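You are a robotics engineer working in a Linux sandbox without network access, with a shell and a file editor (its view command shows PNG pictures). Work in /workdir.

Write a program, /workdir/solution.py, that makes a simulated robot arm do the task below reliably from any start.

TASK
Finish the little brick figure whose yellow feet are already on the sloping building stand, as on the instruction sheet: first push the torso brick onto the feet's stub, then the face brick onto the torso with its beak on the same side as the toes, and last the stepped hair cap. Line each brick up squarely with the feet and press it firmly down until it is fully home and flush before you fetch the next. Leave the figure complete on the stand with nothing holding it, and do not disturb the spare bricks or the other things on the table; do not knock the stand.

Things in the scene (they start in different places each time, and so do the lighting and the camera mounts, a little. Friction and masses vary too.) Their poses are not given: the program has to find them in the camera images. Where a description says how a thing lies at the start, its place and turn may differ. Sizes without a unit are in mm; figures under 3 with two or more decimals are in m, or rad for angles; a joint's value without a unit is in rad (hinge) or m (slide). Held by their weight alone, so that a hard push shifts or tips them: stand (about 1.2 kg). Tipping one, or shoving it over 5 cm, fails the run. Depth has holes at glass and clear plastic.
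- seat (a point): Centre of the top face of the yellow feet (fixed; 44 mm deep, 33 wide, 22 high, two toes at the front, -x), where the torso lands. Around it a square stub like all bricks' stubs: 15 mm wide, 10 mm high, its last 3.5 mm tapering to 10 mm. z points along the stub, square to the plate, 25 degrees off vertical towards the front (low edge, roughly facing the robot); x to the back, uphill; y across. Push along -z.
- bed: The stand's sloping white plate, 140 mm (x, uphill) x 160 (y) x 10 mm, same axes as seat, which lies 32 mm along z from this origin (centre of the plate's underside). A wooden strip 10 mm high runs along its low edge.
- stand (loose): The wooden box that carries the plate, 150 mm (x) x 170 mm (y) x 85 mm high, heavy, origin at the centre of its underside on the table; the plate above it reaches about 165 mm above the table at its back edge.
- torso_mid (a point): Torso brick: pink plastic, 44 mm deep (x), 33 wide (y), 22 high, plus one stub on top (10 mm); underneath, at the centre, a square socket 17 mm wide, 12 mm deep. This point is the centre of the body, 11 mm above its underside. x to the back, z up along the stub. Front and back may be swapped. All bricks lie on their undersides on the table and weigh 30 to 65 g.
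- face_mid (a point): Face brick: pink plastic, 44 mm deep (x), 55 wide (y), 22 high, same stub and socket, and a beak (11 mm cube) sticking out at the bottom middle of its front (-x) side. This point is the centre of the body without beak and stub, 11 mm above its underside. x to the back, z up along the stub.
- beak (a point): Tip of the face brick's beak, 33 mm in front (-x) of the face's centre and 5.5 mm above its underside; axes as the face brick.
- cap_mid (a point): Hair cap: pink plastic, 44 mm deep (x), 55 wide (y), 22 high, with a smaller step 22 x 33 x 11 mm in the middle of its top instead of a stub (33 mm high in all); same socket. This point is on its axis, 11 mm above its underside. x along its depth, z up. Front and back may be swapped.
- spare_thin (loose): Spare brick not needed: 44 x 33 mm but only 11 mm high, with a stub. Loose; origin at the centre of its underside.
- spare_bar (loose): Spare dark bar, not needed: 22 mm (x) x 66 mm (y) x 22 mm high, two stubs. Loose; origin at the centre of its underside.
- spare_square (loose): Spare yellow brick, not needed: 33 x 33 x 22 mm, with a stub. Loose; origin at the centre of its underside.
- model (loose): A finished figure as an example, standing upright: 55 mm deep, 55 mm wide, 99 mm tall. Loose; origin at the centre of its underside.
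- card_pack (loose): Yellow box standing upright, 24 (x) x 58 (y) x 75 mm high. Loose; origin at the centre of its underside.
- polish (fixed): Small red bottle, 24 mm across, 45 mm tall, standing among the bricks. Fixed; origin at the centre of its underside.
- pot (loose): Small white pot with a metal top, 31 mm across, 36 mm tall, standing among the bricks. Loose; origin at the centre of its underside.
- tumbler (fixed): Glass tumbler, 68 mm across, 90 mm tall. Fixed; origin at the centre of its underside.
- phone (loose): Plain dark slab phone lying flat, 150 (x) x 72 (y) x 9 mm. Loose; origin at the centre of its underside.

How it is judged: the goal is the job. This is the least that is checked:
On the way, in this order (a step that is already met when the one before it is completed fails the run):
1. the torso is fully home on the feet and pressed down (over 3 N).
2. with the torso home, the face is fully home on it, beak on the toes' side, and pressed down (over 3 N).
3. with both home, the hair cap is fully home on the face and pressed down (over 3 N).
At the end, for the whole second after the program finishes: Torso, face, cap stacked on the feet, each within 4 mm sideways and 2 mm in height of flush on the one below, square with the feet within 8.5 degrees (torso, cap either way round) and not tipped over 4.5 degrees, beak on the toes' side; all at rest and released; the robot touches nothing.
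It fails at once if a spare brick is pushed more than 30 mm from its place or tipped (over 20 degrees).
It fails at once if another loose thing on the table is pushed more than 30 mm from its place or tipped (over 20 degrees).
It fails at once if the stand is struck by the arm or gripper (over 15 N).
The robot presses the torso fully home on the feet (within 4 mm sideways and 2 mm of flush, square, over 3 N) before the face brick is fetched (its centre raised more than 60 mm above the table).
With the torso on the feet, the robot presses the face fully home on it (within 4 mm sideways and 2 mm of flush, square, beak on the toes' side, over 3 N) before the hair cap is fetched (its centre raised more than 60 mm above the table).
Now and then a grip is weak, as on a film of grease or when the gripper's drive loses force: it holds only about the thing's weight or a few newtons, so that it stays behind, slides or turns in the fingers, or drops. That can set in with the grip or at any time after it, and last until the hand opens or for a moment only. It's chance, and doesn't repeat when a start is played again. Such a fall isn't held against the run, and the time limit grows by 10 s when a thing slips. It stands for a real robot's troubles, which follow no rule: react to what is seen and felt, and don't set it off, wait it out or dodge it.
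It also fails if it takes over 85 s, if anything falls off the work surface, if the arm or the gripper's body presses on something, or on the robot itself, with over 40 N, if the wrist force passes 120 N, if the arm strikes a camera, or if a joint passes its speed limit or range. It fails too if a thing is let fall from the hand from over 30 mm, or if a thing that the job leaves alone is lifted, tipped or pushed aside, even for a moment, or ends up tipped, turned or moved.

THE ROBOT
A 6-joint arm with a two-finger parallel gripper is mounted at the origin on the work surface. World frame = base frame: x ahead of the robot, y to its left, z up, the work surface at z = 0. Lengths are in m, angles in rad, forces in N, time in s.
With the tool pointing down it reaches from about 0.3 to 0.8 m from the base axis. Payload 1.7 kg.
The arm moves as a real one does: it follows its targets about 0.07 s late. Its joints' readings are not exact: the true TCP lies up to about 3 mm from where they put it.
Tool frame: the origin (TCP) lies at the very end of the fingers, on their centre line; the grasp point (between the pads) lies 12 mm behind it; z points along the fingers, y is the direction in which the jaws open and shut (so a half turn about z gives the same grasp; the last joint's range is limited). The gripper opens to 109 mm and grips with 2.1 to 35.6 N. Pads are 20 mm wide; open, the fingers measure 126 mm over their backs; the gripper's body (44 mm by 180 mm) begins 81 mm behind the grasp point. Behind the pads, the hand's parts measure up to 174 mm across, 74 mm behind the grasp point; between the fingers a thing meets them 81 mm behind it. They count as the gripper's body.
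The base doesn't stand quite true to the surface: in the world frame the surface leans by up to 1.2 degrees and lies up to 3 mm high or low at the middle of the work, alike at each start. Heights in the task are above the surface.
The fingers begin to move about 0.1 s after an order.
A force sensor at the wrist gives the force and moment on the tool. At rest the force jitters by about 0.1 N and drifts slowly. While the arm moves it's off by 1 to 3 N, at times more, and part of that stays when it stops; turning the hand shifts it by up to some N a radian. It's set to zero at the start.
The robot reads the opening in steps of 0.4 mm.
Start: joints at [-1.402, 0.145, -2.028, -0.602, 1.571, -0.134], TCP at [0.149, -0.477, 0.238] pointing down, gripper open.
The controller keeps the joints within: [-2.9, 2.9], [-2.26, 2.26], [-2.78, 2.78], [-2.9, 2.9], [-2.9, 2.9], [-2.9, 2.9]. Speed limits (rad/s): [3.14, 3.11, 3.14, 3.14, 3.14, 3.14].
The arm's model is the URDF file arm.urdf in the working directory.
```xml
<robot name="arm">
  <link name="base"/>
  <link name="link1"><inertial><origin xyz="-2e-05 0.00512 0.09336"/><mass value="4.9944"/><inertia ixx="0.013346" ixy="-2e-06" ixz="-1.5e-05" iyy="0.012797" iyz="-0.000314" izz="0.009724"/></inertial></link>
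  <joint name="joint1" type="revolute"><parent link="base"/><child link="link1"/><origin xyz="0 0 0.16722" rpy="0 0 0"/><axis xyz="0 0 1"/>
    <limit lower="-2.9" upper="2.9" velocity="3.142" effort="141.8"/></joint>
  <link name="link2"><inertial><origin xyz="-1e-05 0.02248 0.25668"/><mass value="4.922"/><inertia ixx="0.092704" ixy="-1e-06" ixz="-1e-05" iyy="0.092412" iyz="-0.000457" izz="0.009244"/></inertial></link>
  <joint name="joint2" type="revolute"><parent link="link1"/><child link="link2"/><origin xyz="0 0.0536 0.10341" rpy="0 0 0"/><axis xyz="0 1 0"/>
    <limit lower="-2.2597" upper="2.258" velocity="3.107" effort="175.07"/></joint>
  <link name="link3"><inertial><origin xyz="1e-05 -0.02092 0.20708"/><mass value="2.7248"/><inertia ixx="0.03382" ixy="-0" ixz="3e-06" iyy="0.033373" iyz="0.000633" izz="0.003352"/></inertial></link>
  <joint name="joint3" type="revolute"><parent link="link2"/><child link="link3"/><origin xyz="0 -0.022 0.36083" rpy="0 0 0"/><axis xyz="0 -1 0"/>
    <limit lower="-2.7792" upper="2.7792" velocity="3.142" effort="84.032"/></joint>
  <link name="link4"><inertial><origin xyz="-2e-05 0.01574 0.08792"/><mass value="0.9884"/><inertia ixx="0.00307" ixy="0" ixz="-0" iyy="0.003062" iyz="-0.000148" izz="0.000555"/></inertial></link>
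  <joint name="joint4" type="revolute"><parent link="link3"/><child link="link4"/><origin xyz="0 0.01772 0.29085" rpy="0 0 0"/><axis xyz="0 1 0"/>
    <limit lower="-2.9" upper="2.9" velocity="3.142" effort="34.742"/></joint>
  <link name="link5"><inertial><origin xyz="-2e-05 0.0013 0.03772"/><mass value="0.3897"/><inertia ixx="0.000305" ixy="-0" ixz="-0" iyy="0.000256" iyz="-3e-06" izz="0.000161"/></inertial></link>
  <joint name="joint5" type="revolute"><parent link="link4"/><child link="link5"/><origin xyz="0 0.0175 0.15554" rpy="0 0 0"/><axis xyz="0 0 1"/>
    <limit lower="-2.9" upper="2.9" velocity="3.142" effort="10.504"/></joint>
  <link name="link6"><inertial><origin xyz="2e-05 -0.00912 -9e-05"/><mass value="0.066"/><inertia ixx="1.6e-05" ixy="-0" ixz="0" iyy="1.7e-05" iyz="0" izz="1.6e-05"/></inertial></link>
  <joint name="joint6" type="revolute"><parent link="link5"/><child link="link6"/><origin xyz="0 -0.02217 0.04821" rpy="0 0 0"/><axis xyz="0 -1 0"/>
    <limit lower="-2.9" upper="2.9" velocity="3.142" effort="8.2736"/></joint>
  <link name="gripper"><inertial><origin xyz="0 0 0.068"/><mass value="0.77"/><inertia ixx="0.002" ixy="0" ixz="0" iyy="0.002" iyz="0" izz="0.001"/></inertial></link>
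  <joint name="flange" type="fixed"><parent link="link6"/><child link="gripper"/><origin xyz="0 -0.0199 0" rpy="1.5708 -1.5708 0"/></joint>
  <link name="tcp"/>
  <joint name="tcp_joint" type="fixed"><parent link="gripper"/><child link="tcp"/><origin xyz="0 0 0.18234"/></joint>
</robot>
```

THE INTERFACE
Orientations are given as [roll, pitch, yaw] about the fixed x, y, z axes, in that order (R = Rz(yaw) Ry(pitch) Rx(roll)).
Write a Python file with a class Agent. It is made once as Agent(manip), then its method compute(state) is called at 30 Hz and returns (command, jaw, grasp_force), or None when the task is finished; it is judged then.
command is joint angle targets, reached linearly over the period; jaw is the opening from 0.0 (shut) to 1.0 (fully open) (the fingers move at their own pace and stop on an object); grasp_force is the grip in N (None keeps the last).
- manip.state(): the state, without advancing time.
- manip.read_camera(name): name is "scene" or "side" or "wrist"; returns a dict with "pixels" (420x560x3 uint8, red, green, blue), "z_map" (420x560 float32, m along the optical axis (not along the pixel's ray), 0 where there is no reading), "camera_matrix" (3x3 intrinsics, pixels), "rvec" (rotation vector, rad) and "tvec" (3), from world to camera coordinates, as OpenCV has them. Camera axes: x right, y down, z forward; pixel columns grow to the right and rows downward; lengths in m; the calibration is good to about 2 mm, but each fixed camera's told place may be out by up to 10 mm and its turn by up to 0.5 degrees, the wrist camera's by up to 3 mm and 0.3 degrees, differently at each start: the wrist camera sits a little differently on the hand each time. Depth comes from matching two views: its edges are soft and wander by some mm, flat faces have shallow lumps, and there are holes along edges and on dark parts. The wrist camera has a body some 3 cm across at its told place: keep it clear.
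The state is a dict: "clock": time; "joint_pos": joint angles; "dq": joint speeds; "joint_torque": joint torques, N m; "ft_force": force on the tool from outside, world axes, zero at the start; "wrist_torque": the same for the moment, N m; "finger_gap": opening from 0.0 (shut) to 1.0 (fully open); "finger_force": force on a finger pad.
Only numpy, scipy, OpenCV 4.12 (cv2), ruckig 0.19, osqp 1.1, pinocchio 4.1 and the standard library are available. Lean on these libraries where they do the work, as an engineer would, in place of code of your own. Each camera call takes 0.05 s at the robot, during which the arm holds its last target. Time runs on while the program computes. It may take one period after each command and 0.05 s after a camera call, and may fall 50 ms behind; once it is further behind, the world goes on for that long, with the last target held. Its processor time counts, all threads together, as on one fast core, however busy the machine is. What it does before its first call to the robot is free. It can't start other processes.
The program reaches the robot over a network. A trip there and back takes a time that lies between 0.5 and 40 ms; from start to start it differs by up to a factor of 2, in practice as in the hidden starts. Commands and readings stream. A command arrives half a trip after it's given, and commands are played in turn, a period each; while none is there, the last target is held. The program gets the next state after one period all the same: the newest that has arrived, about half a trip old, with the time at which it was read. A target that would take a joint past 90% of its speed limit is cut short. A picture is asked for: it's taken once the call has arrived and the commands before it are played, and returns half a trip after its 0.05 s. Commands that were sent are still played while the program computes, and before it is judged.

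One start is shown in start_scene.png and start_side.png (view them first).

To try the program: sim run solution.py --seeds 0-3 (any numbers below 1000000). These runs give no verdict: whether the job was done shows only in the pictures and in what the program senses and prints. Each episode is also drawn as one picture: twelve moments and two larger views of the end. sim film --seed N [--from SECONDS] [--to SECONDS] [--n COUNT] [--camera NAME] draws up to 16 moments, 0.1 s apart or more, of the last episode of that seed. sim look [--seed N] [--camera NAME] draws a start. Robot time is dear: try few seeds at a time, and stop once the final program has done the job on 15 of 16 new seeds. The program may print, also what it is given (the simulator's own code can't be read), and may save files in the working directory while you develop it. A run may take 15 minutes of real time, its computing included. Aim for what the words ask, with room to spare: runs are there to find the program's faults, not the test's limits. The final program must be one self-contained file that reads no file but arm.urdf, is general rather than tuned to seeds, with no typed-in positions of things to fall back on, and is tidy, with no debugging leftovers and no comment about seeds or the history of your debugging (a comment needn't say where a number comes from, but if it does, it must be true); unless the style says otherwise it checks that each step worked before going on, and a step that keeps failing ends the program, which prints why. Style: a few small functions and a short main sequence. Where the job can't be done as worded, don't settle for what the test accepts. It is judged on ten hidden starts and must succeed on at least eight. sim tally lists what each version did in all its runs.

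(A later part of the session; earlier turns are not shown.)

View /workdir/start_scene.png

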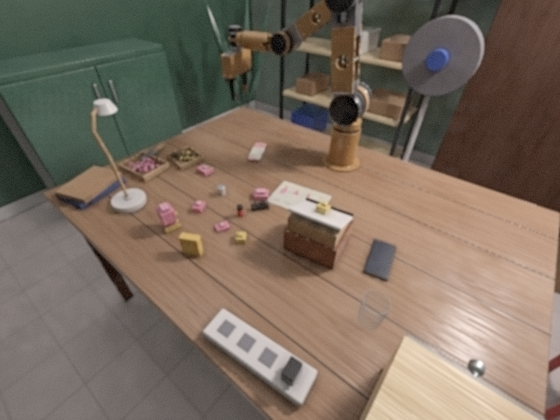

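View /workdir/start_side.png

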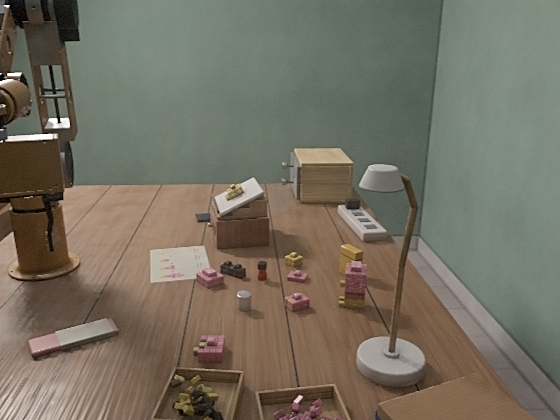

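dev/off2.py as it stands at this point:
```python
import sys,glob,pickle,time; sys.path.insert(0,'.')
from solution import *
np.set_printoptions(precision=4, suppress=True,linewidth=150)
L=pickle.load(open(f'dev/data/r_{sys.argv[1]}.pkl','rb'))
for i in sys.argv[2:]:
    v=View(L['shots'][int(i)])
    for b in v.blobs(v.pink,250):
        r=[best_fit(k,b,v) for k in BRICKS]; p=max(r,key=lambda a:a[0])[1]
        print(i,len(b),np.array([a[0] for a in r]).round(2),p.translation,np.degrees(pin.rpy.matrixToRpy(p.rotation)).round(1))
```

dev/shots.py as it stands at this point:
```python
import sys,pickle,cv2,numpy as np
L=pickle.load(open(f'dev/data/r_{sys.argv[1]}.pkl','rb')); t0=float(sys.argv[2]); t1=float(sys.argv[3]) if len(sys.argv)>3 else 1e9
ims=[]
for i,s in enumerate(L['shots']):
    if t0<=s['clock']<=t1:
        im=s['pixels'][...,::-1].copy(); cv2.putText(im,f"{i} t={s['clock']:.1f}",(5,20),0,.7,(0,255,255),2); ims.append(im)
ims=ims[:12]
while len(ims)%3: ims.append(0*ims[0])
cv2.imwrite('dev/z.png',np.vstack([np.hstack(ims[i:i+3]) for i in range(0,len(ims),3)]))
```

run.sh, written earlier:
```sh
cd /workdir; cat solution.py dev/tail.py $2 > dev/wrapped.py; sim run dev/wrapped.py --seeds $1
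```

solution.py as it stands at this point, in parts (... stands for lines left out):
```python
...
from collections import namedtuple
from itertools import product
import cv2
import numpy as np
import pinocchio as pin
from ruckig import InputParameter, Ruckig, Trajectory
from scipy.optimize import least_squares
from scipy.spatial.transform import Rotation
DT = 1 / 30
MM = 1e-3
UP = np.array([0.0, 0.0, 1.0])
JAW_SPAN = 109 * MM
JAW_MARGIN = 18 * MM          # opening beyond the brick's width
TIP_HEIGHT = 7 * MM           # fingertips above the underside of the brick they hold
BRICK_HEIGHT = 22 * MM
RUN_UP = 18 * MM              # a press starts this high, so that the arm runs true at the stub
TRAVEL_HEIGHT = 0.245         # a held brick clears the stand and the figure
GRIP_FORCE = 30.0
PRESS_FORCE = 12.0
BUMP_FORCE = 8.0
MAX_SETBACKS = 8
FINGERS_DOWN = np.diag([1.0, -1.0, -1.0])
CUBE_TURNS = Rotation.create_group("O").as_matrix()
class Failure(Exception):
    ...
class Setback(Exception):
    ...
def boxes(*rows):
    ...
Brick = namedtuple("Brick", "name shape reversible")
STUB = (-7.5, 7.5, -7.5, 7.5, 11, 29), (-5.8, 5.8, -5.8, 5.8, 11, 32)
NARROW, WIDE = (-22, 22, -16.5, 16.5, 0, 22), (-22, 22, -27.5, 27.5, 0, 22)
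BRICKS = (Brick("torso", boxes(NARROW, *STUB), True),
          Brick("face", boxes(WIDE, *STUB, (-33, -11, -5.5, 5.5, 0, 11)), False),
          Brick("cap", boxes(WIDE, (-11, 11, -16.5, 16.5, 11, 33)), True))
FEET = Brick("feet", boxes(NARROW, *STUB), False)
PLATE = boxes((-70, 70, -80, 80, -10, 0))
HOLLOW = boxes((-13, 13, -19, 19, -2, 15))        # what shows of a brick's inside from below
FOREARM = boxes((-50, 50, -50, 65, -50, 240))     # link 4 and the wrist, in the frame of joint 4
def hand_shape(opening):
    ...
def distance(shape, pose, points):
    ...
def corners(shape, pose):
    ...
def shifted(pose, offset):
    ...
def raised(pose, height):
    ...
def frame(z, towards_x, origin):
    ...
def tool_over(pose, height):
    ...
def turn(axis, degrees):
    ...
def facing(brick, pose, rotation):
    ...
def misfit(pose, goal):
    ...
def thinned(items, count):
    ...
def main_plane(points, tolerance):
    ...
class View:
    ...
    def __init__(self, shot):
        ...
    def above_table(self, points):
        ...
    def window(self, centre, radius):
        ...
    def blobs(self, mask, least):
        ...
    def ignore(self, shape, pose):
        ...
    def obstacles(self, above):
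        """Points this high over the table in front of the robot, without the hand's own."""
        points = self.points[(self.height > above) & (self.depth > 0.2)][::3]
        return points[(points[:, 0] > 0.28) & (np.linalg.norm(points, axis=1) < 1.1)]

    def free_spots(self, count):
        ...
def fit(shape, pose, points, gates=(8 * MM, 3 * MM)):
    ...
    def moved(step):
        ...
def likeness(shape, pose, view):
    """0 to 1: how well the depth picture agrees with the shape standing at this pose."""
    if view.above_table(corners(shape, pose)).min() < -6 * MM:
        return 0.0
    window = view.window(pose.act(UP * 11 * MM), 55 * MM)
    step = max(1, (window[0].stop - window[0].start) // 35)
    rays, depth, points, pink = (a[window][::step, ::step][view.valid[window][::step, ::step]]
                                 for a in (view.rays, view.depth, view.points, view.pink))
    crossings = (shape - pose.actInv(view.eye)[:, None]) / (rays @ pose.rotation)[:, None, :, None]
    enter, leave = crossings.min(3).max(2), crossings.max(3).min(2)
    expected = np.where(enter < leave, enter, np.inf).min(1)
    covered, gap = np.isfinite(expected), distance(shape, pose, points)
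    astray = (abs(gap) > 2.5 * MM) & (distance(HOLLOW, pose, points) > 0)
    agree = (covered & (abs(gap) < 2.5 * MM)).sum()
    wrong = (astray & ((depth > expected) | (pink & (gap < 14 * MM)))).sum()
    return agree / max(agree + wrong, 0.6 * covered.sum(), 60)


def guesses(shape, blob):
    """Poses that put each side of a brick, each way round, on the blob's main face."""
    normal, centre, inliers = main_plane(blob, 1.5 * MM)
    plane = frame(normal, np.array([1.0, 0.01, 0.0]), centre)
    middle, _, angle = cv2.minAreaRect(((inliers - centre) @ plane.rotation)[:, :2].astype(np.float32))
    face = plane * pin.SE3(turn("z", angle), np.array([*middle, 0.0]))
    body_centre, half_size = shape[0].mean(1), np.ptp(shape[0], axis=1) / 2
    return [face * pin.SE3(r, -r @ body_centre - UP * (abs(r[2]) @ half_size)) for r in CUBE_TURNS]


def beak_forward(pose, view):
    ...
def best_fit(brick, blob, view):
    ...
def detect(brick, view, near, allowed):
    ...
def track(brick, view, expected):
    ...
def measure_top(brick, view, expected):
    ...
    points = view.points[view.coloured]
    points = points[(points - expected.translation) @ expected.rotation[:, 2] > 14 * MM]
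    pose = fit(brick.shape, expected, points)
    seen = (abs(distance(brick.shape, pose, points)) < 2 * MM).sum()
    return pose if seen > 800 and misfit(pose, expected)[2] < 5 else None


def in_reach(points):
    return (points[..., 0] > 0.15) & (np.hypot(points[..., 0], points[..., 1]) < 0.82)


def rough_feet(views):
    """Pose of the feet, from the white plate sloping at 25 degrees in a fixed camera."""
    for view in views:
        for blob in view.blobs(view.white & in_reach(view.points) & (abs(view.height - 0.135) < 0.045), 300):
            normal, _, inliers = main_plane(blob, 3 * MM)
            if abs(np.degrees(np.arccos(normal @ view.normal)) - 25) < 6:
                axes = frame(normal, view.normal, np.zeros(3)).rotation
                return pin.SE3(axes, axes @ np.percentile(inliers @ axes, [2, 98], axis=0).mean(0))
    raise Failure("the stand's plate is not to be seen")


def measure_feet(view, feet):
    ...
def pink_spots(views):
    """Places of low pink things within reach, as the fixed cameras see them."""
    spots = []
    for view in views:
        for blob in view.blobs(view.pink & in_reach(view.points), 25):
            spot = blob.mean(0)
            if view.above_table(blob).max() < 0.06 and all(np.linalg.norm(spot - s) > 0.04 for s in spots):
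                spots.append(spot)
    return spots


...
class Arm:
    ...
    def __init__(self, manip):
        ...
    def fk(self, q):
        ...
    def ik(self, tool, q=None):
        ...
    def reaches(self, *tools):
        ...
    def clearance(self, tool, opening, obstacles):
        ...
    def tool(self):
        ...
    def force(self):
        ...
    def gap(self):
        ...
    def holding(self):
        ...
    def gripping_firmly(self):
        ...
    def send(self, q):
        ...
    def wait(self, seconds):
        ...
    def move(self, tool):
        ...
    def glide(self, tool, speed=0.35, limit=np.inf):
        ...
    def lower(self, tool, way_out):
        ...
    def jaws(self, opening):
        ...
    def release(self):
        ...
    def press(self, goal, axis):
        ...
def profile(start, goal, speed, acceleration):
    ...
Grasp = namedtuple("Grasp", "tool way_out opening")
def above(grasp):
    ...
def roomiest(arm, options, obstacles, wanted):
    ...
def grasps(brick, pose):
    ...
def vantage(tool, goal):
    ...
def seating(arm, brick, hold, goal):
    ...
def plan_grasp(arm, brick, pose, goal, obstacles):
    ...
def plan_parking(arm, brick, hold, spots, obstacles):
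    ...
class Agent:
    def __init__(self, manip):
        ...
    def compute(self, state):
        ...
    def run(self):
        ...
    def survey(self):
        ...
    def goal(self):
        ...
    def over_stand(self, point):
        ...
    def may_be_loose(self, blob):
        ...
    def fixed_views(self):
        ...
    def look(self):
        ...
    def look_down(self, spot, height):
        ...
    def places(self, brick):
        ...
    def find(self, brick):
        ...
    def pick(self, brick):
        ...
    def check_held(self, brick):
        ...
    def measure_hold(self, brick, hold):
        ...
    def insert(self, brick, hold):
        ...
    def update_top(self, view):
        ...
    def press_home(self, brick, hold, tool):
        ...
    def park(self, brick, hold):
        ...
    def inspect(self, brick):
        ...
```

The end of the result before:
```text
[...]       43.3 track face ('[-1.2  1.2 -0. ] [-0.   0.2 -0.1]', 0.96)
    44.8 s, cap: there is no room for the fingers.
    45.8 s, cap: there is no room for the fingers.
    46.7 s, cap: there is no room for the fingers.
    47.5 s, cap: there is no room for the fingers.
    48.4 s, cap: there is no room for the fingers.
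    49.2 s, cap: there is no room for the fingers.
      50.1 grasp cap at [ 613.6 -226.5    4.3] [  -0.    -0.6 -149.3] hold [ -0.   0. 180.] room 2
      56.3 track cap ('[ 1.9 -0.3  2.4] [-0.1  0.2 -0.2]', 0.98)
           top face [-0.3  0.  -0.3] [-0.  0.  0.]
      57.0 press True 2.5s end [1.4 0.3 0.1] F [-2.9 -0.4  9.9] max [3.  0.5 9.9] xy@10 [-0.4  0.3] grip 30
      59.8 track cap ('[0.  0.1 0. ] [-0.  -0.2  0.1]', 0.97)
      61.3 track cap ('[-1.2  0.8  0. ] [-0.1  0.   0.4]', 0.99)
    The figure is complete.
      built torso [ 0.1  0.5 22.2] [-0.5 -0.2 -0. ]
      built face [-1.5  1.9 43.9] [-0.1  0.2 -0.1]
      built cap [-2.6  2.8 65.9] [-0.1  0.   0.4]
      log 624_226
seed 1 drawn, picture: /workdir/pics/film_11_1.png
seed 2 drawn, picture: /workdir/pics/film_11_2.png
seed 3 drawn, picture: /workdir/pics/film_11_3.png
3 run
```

```bash
cd /workdir; cat > dev/ed.py <<'E'
s=open('solution.py').read()
def rep(a,b):
    global s
    assert s.count(a)==1,(s.count(a),a)
    s=s.replace(a,b)
def between(a,b,new):
    global s
    i=s.index(a); j=s.index(b,i) if b else len(s)
    s=s[:i]+new+s[j:]
def save(): open('solution.py','w').write(s)
E
python3 - <<'E'
exec(open('dev/ed.py').read())
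between("    covered, gap =","def guesses",'''    covered, gap = np.isfinite(expected), distance(shape, pose, points)
    on_surface = abs(gap) < 2.5 * MM
    explained = on_surface | (distance(HOLLOW, pose, points) < 0)
    seen_through = (depth > expected + 6 * MM) & ~(pink & explained)
    agree = (covered & on_surface & ~seen_through).sum()
    wrong = (seen_through | (pink & ~explained & (gap < 14 * MM))).sum()
    return agree / max(agree + wrong, 0.6 * covered.sum(), 60)


''')
rep('''        points = self.points[(self.height > above) & (self.depth > 0.2)][::3]
''','''        hand = cv2.dilate((self.valid & (self.depth < 0.19)).astype(np.uint8), np.ones((15, 15)))
        points = self.points[self.valid & (self.height > above) & (hand == 0)][::3]
''')
save()
E
python3 dev/off2.py 614_196 2 4; cat > dev/off3.py <<'E'
import sys,glob,pickle,time; sys.path.insert(0,'.')
from solution import *
np.set_printoptions(precision=1, suppress=True,linewidth=150)
class M:
    def __init__(s,L): s.L=L
    def state(s): return s.L['st'][0][0]
    def read_camera(s,n): return s.L['shots'][0]
ims=[]
for n in sys.argv[1:]:
    L=pickle.load(open(f'dev/data/r_{n}.pkl','rb')); S=L['shots']; arm=Arm(M(L))
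    fixed=[View(c) for c in S[1:3]]; tall=np.vstack([v.obstacles(.06) for v in fixed]); feet=measure_feet(View(S[4]),rough_feet(fixed))
    for c in S[5:]:
        v=View(c); tool=v.camera*arm.tool_in_camera
        if tool.rotation[2,2]>-.999: continue
        spot=tool.act(np.array([.03,0,.23]))
        for b in BRICKS:
            p=detect(b,v,spot,lambda bl:np.linalg.norm(bl.mean(0)-spot)<.04)
            if p:
                o=np.vstack([v.obstacles(.005),tall]); t=time.process_time(); g=plan_grasp(arm,b,p,raised(feet,.022),o); t=time.process_time()-t
                o=o[distance(b.shape,p,o)>.007]
                print(n,round(c['clock'],1),b.name,round(likeness(b.shape,p,v),2),len(o),round(t,2),g and (np.degrees(pin.rpy.matrixToRpy(p.rotation.T@g.tool.rotation@FINGERS_DOWN)),np.array([arm.clearance(pin.SE3.Interpolate(g.tool,above(g),s),g.opening,o)*1e3 for s in (0,.2,.5,1)])))
    im=np.zeros((900,1100,3),'u1')
    for q in o[np.argsort(o[:,2])]: cv2.circle(im,(int(q[0]*1000),int(400-q[1]*1000)),1,cv2.applyColorMap(np.array([[np.clip(q[2]/.3*255,0,255)]],'u1'),cv2.COLORMAP_TURBO)[0,0].tolist(),-1)
    ims.append(im[:,200:])
cv2.imwrite('dev/z.png',np.hstack(ims[:2]))
E
OMP_NUM_THREADS=1 python3 dev/off3.py 704_125 624_226 646_178
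```

View /workdir/dev/z.png

```text
2 1955 [0.71 0.95 0.82] [ 0.5774 -0.0156  0.0063] [ -0.4   0.3 -38.1]
2 1812 [0.43 0.74 0.97] [ 0.433  -0.0484  0.0081] [  0.4  -1.3 164.1]
2 1135 [0. 0. 0.] [ 0.4781 -0.2626  0.0176] [-179.4   -0.1   73. ]
2 1029 [0.94 0.51 0.38] [ 0.4968 -0.1048  0.0069] [  -0.8   -0.3 -142.9]
4 2780 [0.7  0.93 0.81] [ 0.577  -0.0159  0.0063] [ -0.2   0.6 -38. ]
4 2501 [0.48 0.71 0.97] [ 0.4328 -0.0492  0.008 ] [  0.3  -1.2 163.5]
4 1584 [0. 0. 0.] [ 0.4781 -0.2626  0.0175] [-179.2    0.1   74. ]
4 1435 [0.95 0.52 0.39] [ 0.4961 -0.1052  0.0069] [  -0.9   -0.6 -143.8]
4 365 [0. 0. 0.] [ 0.2479 -0.315   0.0203] [-179.8    9.8   28.4]
704_125 5.5 torso 0.96 12418 0.02 (array([  0.,  -0., 180.]), array([ 51.3,  56. , 101.6, 209.2]))
704_125 18.9 torso 0.95 12772 0.03 (array([0., 0., 0.]), array([ 72.8,  84.5, 127.1, 156.8]))
704_125 19.9 torso 0.96 12720 0.03 (array([0., 0., 0.]), array([ 72.7,  85.1, 127. , 158. ]))
704_125 33.0 face 0.95 22126 0.05 (array([-0.,  0.,  0.]), array([ 14.7,  26.2,  57.2, 111.4]))
704_125 34.4 face 0.96 22035 0.05 (array([0., 0., 0.]), array([ 15.1,  26.7,  57.6, 112.5]))
704_125 35.6 face 0.96 22054 0.05 (array([ 0.,  0., -0.]), array([ 15.6,  27.3,  58. , 112. ]))
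704_125 48.8 cap 0.97 10550 0.02 (array([ -0.,  -0., 180.]), array([ 22.1,  31.2,  83.2, 195.6]))
704_125 61.5 cap 0.94 12894 0.03 (array([0., 0., 0.]), array([ 61.2,  73.5, 120. , 155.5]))
624_226 5.4 torso 0.98 20803 0.05 (array([ -0.,   0., 180.]), array([ 28. ,  39.2,  81.6, 147.4]))
624_226 19.3 torso 0.97 13838 0.03 (array([-0.,  0.,  0.]), array([ 65.4,  73.8, 117.7, 129.1]))
624_226 32.2 face 0.99 13621 0.03 (array([0., 0., 0.]), array([ 54.1,  56.9,  97.3, 203.7]))
624_226 44.8 cap 0.97 12029 0.03 (array([   0.,    0., -180.]), array([ 49.1,  54.1,  75.9, 138.6]))
624_226 45.8 cap 0.97 12004 0.03 (array([  0.,  -0., 180.]), array([ 49. ,  53.4,  75.3, 139.7]))
624_226 46.7 cap 0.97 12035 0.03 (array([  0.,   0., 180.]), array([ 49.6,  54.1,  75.9, 139.1]))
624_226 47.5 cap 0.97 12018 0.03 (array([ -0.,   0., 180.]), array([ 49.6,  54.4,  75.9, 140.5]))
624_226 48.4 cap 0.98 12015 0.02 (array([  0.,  -0., 180.]), array([ 49.7,  54.5,  75. , 138.1]))
624_226 49.2 cap 0.97 12035 0.02 (array([  0.,  -0., 180.]), array([ 49.5,  54.3,  75.5, 140.5]))
624_226 50.1 cap 0.96 12048 0.02 (array([ -0.,   0., 180.]), array([ 49.4,  54.2,  75.6, 140.6]))
646_178 5.3 torso 0.98 13914 0.03 (array([ -0.,  -0., 180.]), array([ 12.8,  34.5,  98.2, 202.9]))
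646_178 17.6 face 0.95 11395 0.02 (array([0., 0., 0.]), array([ 44.9,  49.9,  92.4, 200.2]))
646_178 27.6 face 0.96 11363 0.02 (array([0., 0., 0.]), array([ 43.6,  48.2,  91.1, 199.2]))
646_178 39.9 cap 0.97 11354 0.02 (array([ -0.,   0., 180.]), array([ 32.1,  47.5, 101.9, 160.3]))
646_178 40.8 cap 0.96 11295 0.02 (array([  0.,  -0., 180.]), array([ 32.2,  47.6, 102.6, 157.7]))
```

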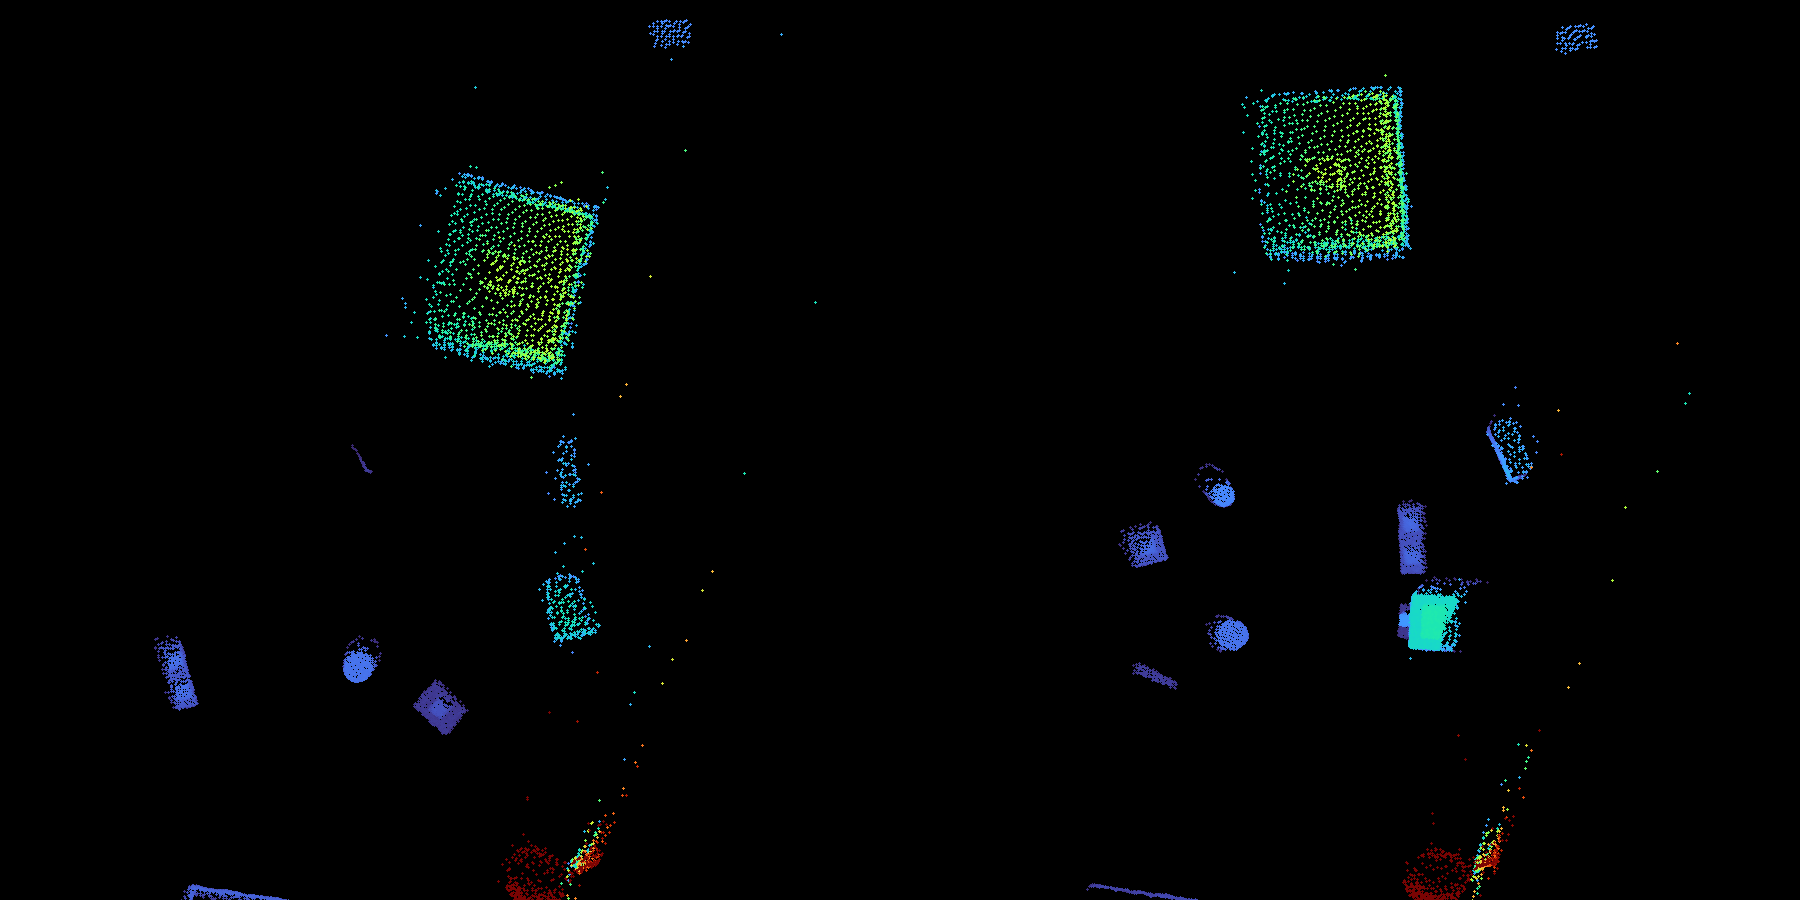

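```bash
cd /workdir; python3 - <<'E'
exec(open('dev/ed.py').read())
rep('''def in_reach(points):
    return (points[..., 0] > 0.15) & (np.hypot(points[..., 0], points[..., 1]) < 0.82)''','''def within(points, radius):
    """Which points lie ahead of the robot, no farther than this from its base."""
    return (points[..., 0] > 0.15) & (np.hypot(points[..., 0], points[..., 1]) < radius)''')
rep("view.white & in_reach(view.points)","view.white & within(view.points, 0.9)")
rep("view.pink & in_reach(view.points)","view.pink & within(view.points, 0.8)")
save()
E
bash dev/run.sh 4-7
```

```text
seed 4: ran (43.18 s, 1.37 s of it while the program computed)
  peaks (forces smoothed over 0.04 s; joint_speed as a share of its limit): {'wrist_N': 10.3, 'joint_speed': 0.54}
  printed:
      5.7 grasp torso at [ 397.6 -269.5    5.3] [  0.3  -0.8 131.8] hold [  0.   0. 180.] room 45
      11.5 track torso ('[-0.7 -0.3  1.6] [-0.1  0.6  0.3]', 0.98)
           top feet [-0.2 -0.3 -0. ] [0.3 0.  0.3]
      12.2 press True 2.8s end [ 1.9  1.  -0.2] F [-1.1 -1.  10.8] max [ 1.5  2.  10.8] xy@10 [-0.9  0.6] grip 30
      15.3 track torso ('[ 0.1  0.2 -0. ] [ 0.2 -0.3 -0.2]', 0.97)
      16.8 track torso ('[-0.   1.4 -0.3] [0.5 0.2 0.3]', 0.95)
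      18.4 grasp face at [ 467.8 -175.5    3.7] [ 0.2  0.9 -2.1] hold [ 0. -0.  0.] room 46
      24.1 track face ('[-0.4  0.1  1.6] [-0.5 -0.4  0.4]', 0.94)
           top torso [-0.1 -0.3 -0. ] [-0.3  0.   0.7]
      24.9 press True 2.7s end [ 1.5  0.8 -0.1] F [-1.1 -1.  10.1] max [ 1.5  1.5 10.1] xy@10 [-0.9  0.5] grip 30
      27.9 track face ('[-0.1 -0.3 -0. ] [0.1 0.3 0.1]', 0.96)
      29.4 track face ('[-0.3  1.1 -0.3] [-0.2 -0.3  0.1]', 0.95)
      30.7 grasp cap at [620.8  22.5   0.4] [  0.5  -1.  156. ] hold [ -0.   0. 180.] room 15
      36.4 track cap ('[-1.1 -0.1  2. ] [-0.4  0.6  0. ]', 0.97)
           top face [-0.3  0.2 -0.1] [ 0.3  0.4 -0.3]
      37.1 press True 2.9s end [ 1.7  0.7 -0.2] F [-1.5 -0.5 12.3] max [ 2.4  1.5 12.3] xy@10 [-0.8  0.8] grip 30
      40.3 track cap ('[0.  0.2 0.1] [ 0.2 -0.4 -0.2]', 0.98)
      41.8 track cap ('[-0.2  1.3 -0.2] [-0.2 -0.1 -0.3]', 0.99)
    The figure is complete.
      built torso [-0.3  0.7 21.6] [0.3 0.2 1. ]
      built face [-0.8  1.9 43.2] [ 0.1  0.  -0.2]
      built cap [-1.   3.1 65. ] [-0.2 -0.1 -0.3]
      log 684_214
seed 5: ran (45.88 s, 1.38 s of it while the program computed)
  peaks (forces smoothed over 0.04 s; joint_speed as a share of its limit): {'wrist_N': 10.36, 'joint_speed': 0.63}
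  printed:
      5.0 grasp torso at [552.3 -84.5   2.3] [  0.9  -1.  145.7] hold [  0.   0. 180.] room 22
      10.7 track torso ('[-0.7  0.6  2.5] [-0.6  0.6  1.3]', 0.96)
           top feet [-0.1 -0.5  0.2] [0.2 0.1 0.1]
      11.4 press True 2.9s end [ 1.9  0.5 -0.3] F [-0.5 -0.6 10.4] max [ 1.4  1.4 10.4] xy@10 [-0.7  0.4] grip 30
      14.7 track torso ('[ 0.1 -0.1  0. ] [-0.2 -0.2 -1.1]', 0.91)
      16.1 track torso ('[ 0.1  0.9 -0.6] [ 0.3  0.2 -0.6]', 0.98)
      17.5 grasp face at [673.8 -43.2   0.1] [ -0.4   0.9 -24.9] hold [0. 0. 0.] room 10
      23.1 track face ('[ 0.4 -0.9  2.7] [ 0.1 -0.5  0.5]', 0.95)
           top torso [ 0.2 -0.3  0.1] [-0.1 -0.1  2.1]
      23.9 press True 2.9s end [ 2.1  0.6 -0.4] F [-0.5 -1.6 10.9] max [ 1.5  1.6 10.9] xy@10 [-0.5  0.5] grip 30
      27.1 track face ('[-0.  -0.1  0. ] [ 0.1  0.  -0.1]', 0.94)
      28.6 track face ('[ 0.2  1.6 -0.6] [ 0.1 -0.1  0.1]', 0.96)
      33.3 grasp cap at [445.8  88.1   3.3] [  -0.3   -1.  -141.2] hold [ -0.  -0. 180.] room 93
      38.9 track cap ('[-0.2  0.7  1.9] [0.3 0.8 0.4]', 0.97)
           top face [-0.  -0.5  0. ] [-0.1  0.2  0.4]
      39.7 press True 3.0s end [ 2.2  0.6 -0.3] F [-0.9 -1.3 10.2] max [ 1.8  1.5 10.4] xy@10 [-0.5 -0.1] grip 30
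      43.0 track cap ('[ 0.1  0.1 -0. ] [-0.1 -0.2 -0.1]', 0.98)
      44.5 track cap ('[-0.1  1.5 -0.5] [-0.1 -0.  -0.3]', 0.97)
    The figure is complete.
      built torso [ 0.2 -0.  21.7] [0.2 0.1 1.5]
      built face [ 0.4  1.  43.1] [0.  0.1 0.5]
      built cap [ 0.4  2.5 64.6] [-0.1 -0.  -0.3]
      log 703_144
seed 6: ran (43.16 s, 1.16 s of it while the program computed)
  peaks (forces smoothed over 0.04 s; joint_speed as a share of its limit): {'wrist_N': 10.38, 'joint_speed': 0.74}
  printed:
      5.2 grasp torso at [562.9  16.7   5.4] [ -0.5  -1.2 164.8] hold [  0.   0. 180.] room 41
      10.7 track torso ('[-1.3  0.8  2.6] [ 0.3  0.6 -0.1]', 0.94)
           top feet [-0.2  0.   0.1] [ 0.7  0.2 -0.6]
      11.3 press True 2.6s end [ 1.5  0.7 -0. ] F [-2.3 -1.1 10.7] max [ 2.4  2.1 10.9] xy@10 [-0.8  0.5] grip 30
      14.3 track torso ('[ 0.  -0.3 -0. ] [-0.  -0.3 -0.4]', 0.91)
      15.8 track torso ('[-0.3  1.2 -0.2] [ 0.3  0.  -0.1]', 0.98)
      17.6 grasp face at [ 454.2 -338.4    8.7] [ 0.3  0.2 28.7] hold [0. 0. 0.] room 100
      23.9 track face ('[-2.2 -0.7  2.2] [-0.4  0.6  0.3]', 0.94)
           top torso [ 0.   0.1 -0.1] [-0.2 -0.   0.9]
      24.7 press True 2.7s end [1.4 0.6 0.1] F [-2.6 -1.3 10.5] max [ 2.6  1.5 10.5] xy@10 [-0.7  0.6] grip 30
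      27.7 track face ('[-0.1 -0.2  0.1] [ 0.2  0.3 -0. ]', 0.93)
      29.2 track face ('[-1.1  1.1  0.1] [0.  0.1 0.4]', 0.96)
      30.8 grasp cap at [420.  -92.2   8.1] [  -0.1   -0.1 -136.3] hold [ -0.  -0. 180.] room 58
      36.7 track cap ('[1.3 0.4 1.8] [ 0.1 -0.4 -0.2]', 1.0)
           top face [-0.1 -0.1 -0.1] [-0.   0.  -0.4]
      37.5 press True 2.5s end [1.4 0.5 0.2] F [-2.3 -0.6 10.3] max [ 2.5  0.8 10.3] xy@10 [-0.7  0.6] grip 30
      40.3 track cap ('[0.  0.1 0. ] [-0.1 -0.2 -0. ]', 1.0)
      41.8 track cap ('[-1.1  1.   0. ] [-0.2  0.   0.1]', 0.98)
    The figure is complete.
      built torso [-0.4  1.1 21.8] [ 0.1 -0.   0.8]
      built face [-1.6  2.  43.8] [-0.   0.2  0. ]
      built cap [-2.7  3.  65.8] [-0.2  0.   0.1]
      log 663_267
seed 7: ran (48.17 s, 1.78 s of it while the program computed)
  peaks (forces smoothed over 0.04 s; joint_speed as a share of its limit): {'wrist_N': 14.46, 'joint_speed': 0.64}
  printed:
      5.2 grasp torso at [645.6 -57.4   4.3] [  -0.4   -1.5 -143. ] hold [  0.  -0. 180.] room 43
      11.1 track torso ('[ 0.4 -0.9  1.6] [ 0.1  0.7 -0.3]', 0.91)
           top feet [-0.2 -0.2 -0.1] [ 0.1 -0.1 -1.1]
      11.8 press True 2.4s end [ 1.1  0.5 -0. ] F [-1.5 -1.1 11.5] max [ 2.2  1.3 12. ] xy@10 [-0.6  0.7] grip 30
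      14.6 track torso ('[ 0.1 -0.1  0. ] [-0.1 -0.3  0.3]', 0.98)
      16.1 track torso ('[-0.9  1.1  0.1] [0.3 0.5 0.2]', 0.98)
      25.2 grasp face at [ 617.6 -365.9    6. ] [ -0.2   0.6 -13.2] hold [0. 0. 0.] room 74
      31.1 track face ('[-0.1  1.   1.8] [-0.2 -0.1  0.9]', 0.94)
           top torso None
      31.1 park ('[ 298.3 -444.2   10.9] [ -0.    0.  -56.1]', '[ 297.5 -444.9   16.2] [-179.8    0.1  -57. ]', 78)
      34.8 press True 2.3s end [ 2.  -0.   5.6] F [-1.7  0.1 10.1] max [ 2.2  1.  10.1] xy@10 [-0.9  0.2] grip 30
    38.7 s, face: it could not be seated with this grip, so it is back on the table.
      41.8 grasp torso at [472.9 228.9 158.2] [  0.5  23.9 161.3] hold [  0.   0. 180.] room 16
      46.8 track torso ('[-0.3 -1.1  0.8] [-0.3  0.   0.5]', 0.92)
           top feet None
    Stopped: the feet are no longer where they were.
      log 530_163
seed 4 drawn, picture: /workdir/pics/film_15_4.png
seed 5 drawn, picture: /workdir/pics/film_15_5.png
seed 6 drawn, picture: /workdir/pics/film_15_6.png
seed 7 drawn, picture: /workdir/pics/film_15_7.png
4 run
```

```bash
cd /workdir; python3 dev/shots.py 530_163 0 32; sim film --seed 7 --from 16 --to 31 --n 16 --camera side
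```

View /workdir/pics/film_15_7.png

View /workdir/dev/z.png

```text
picture: /workdir/pics/part_1_7.png
```

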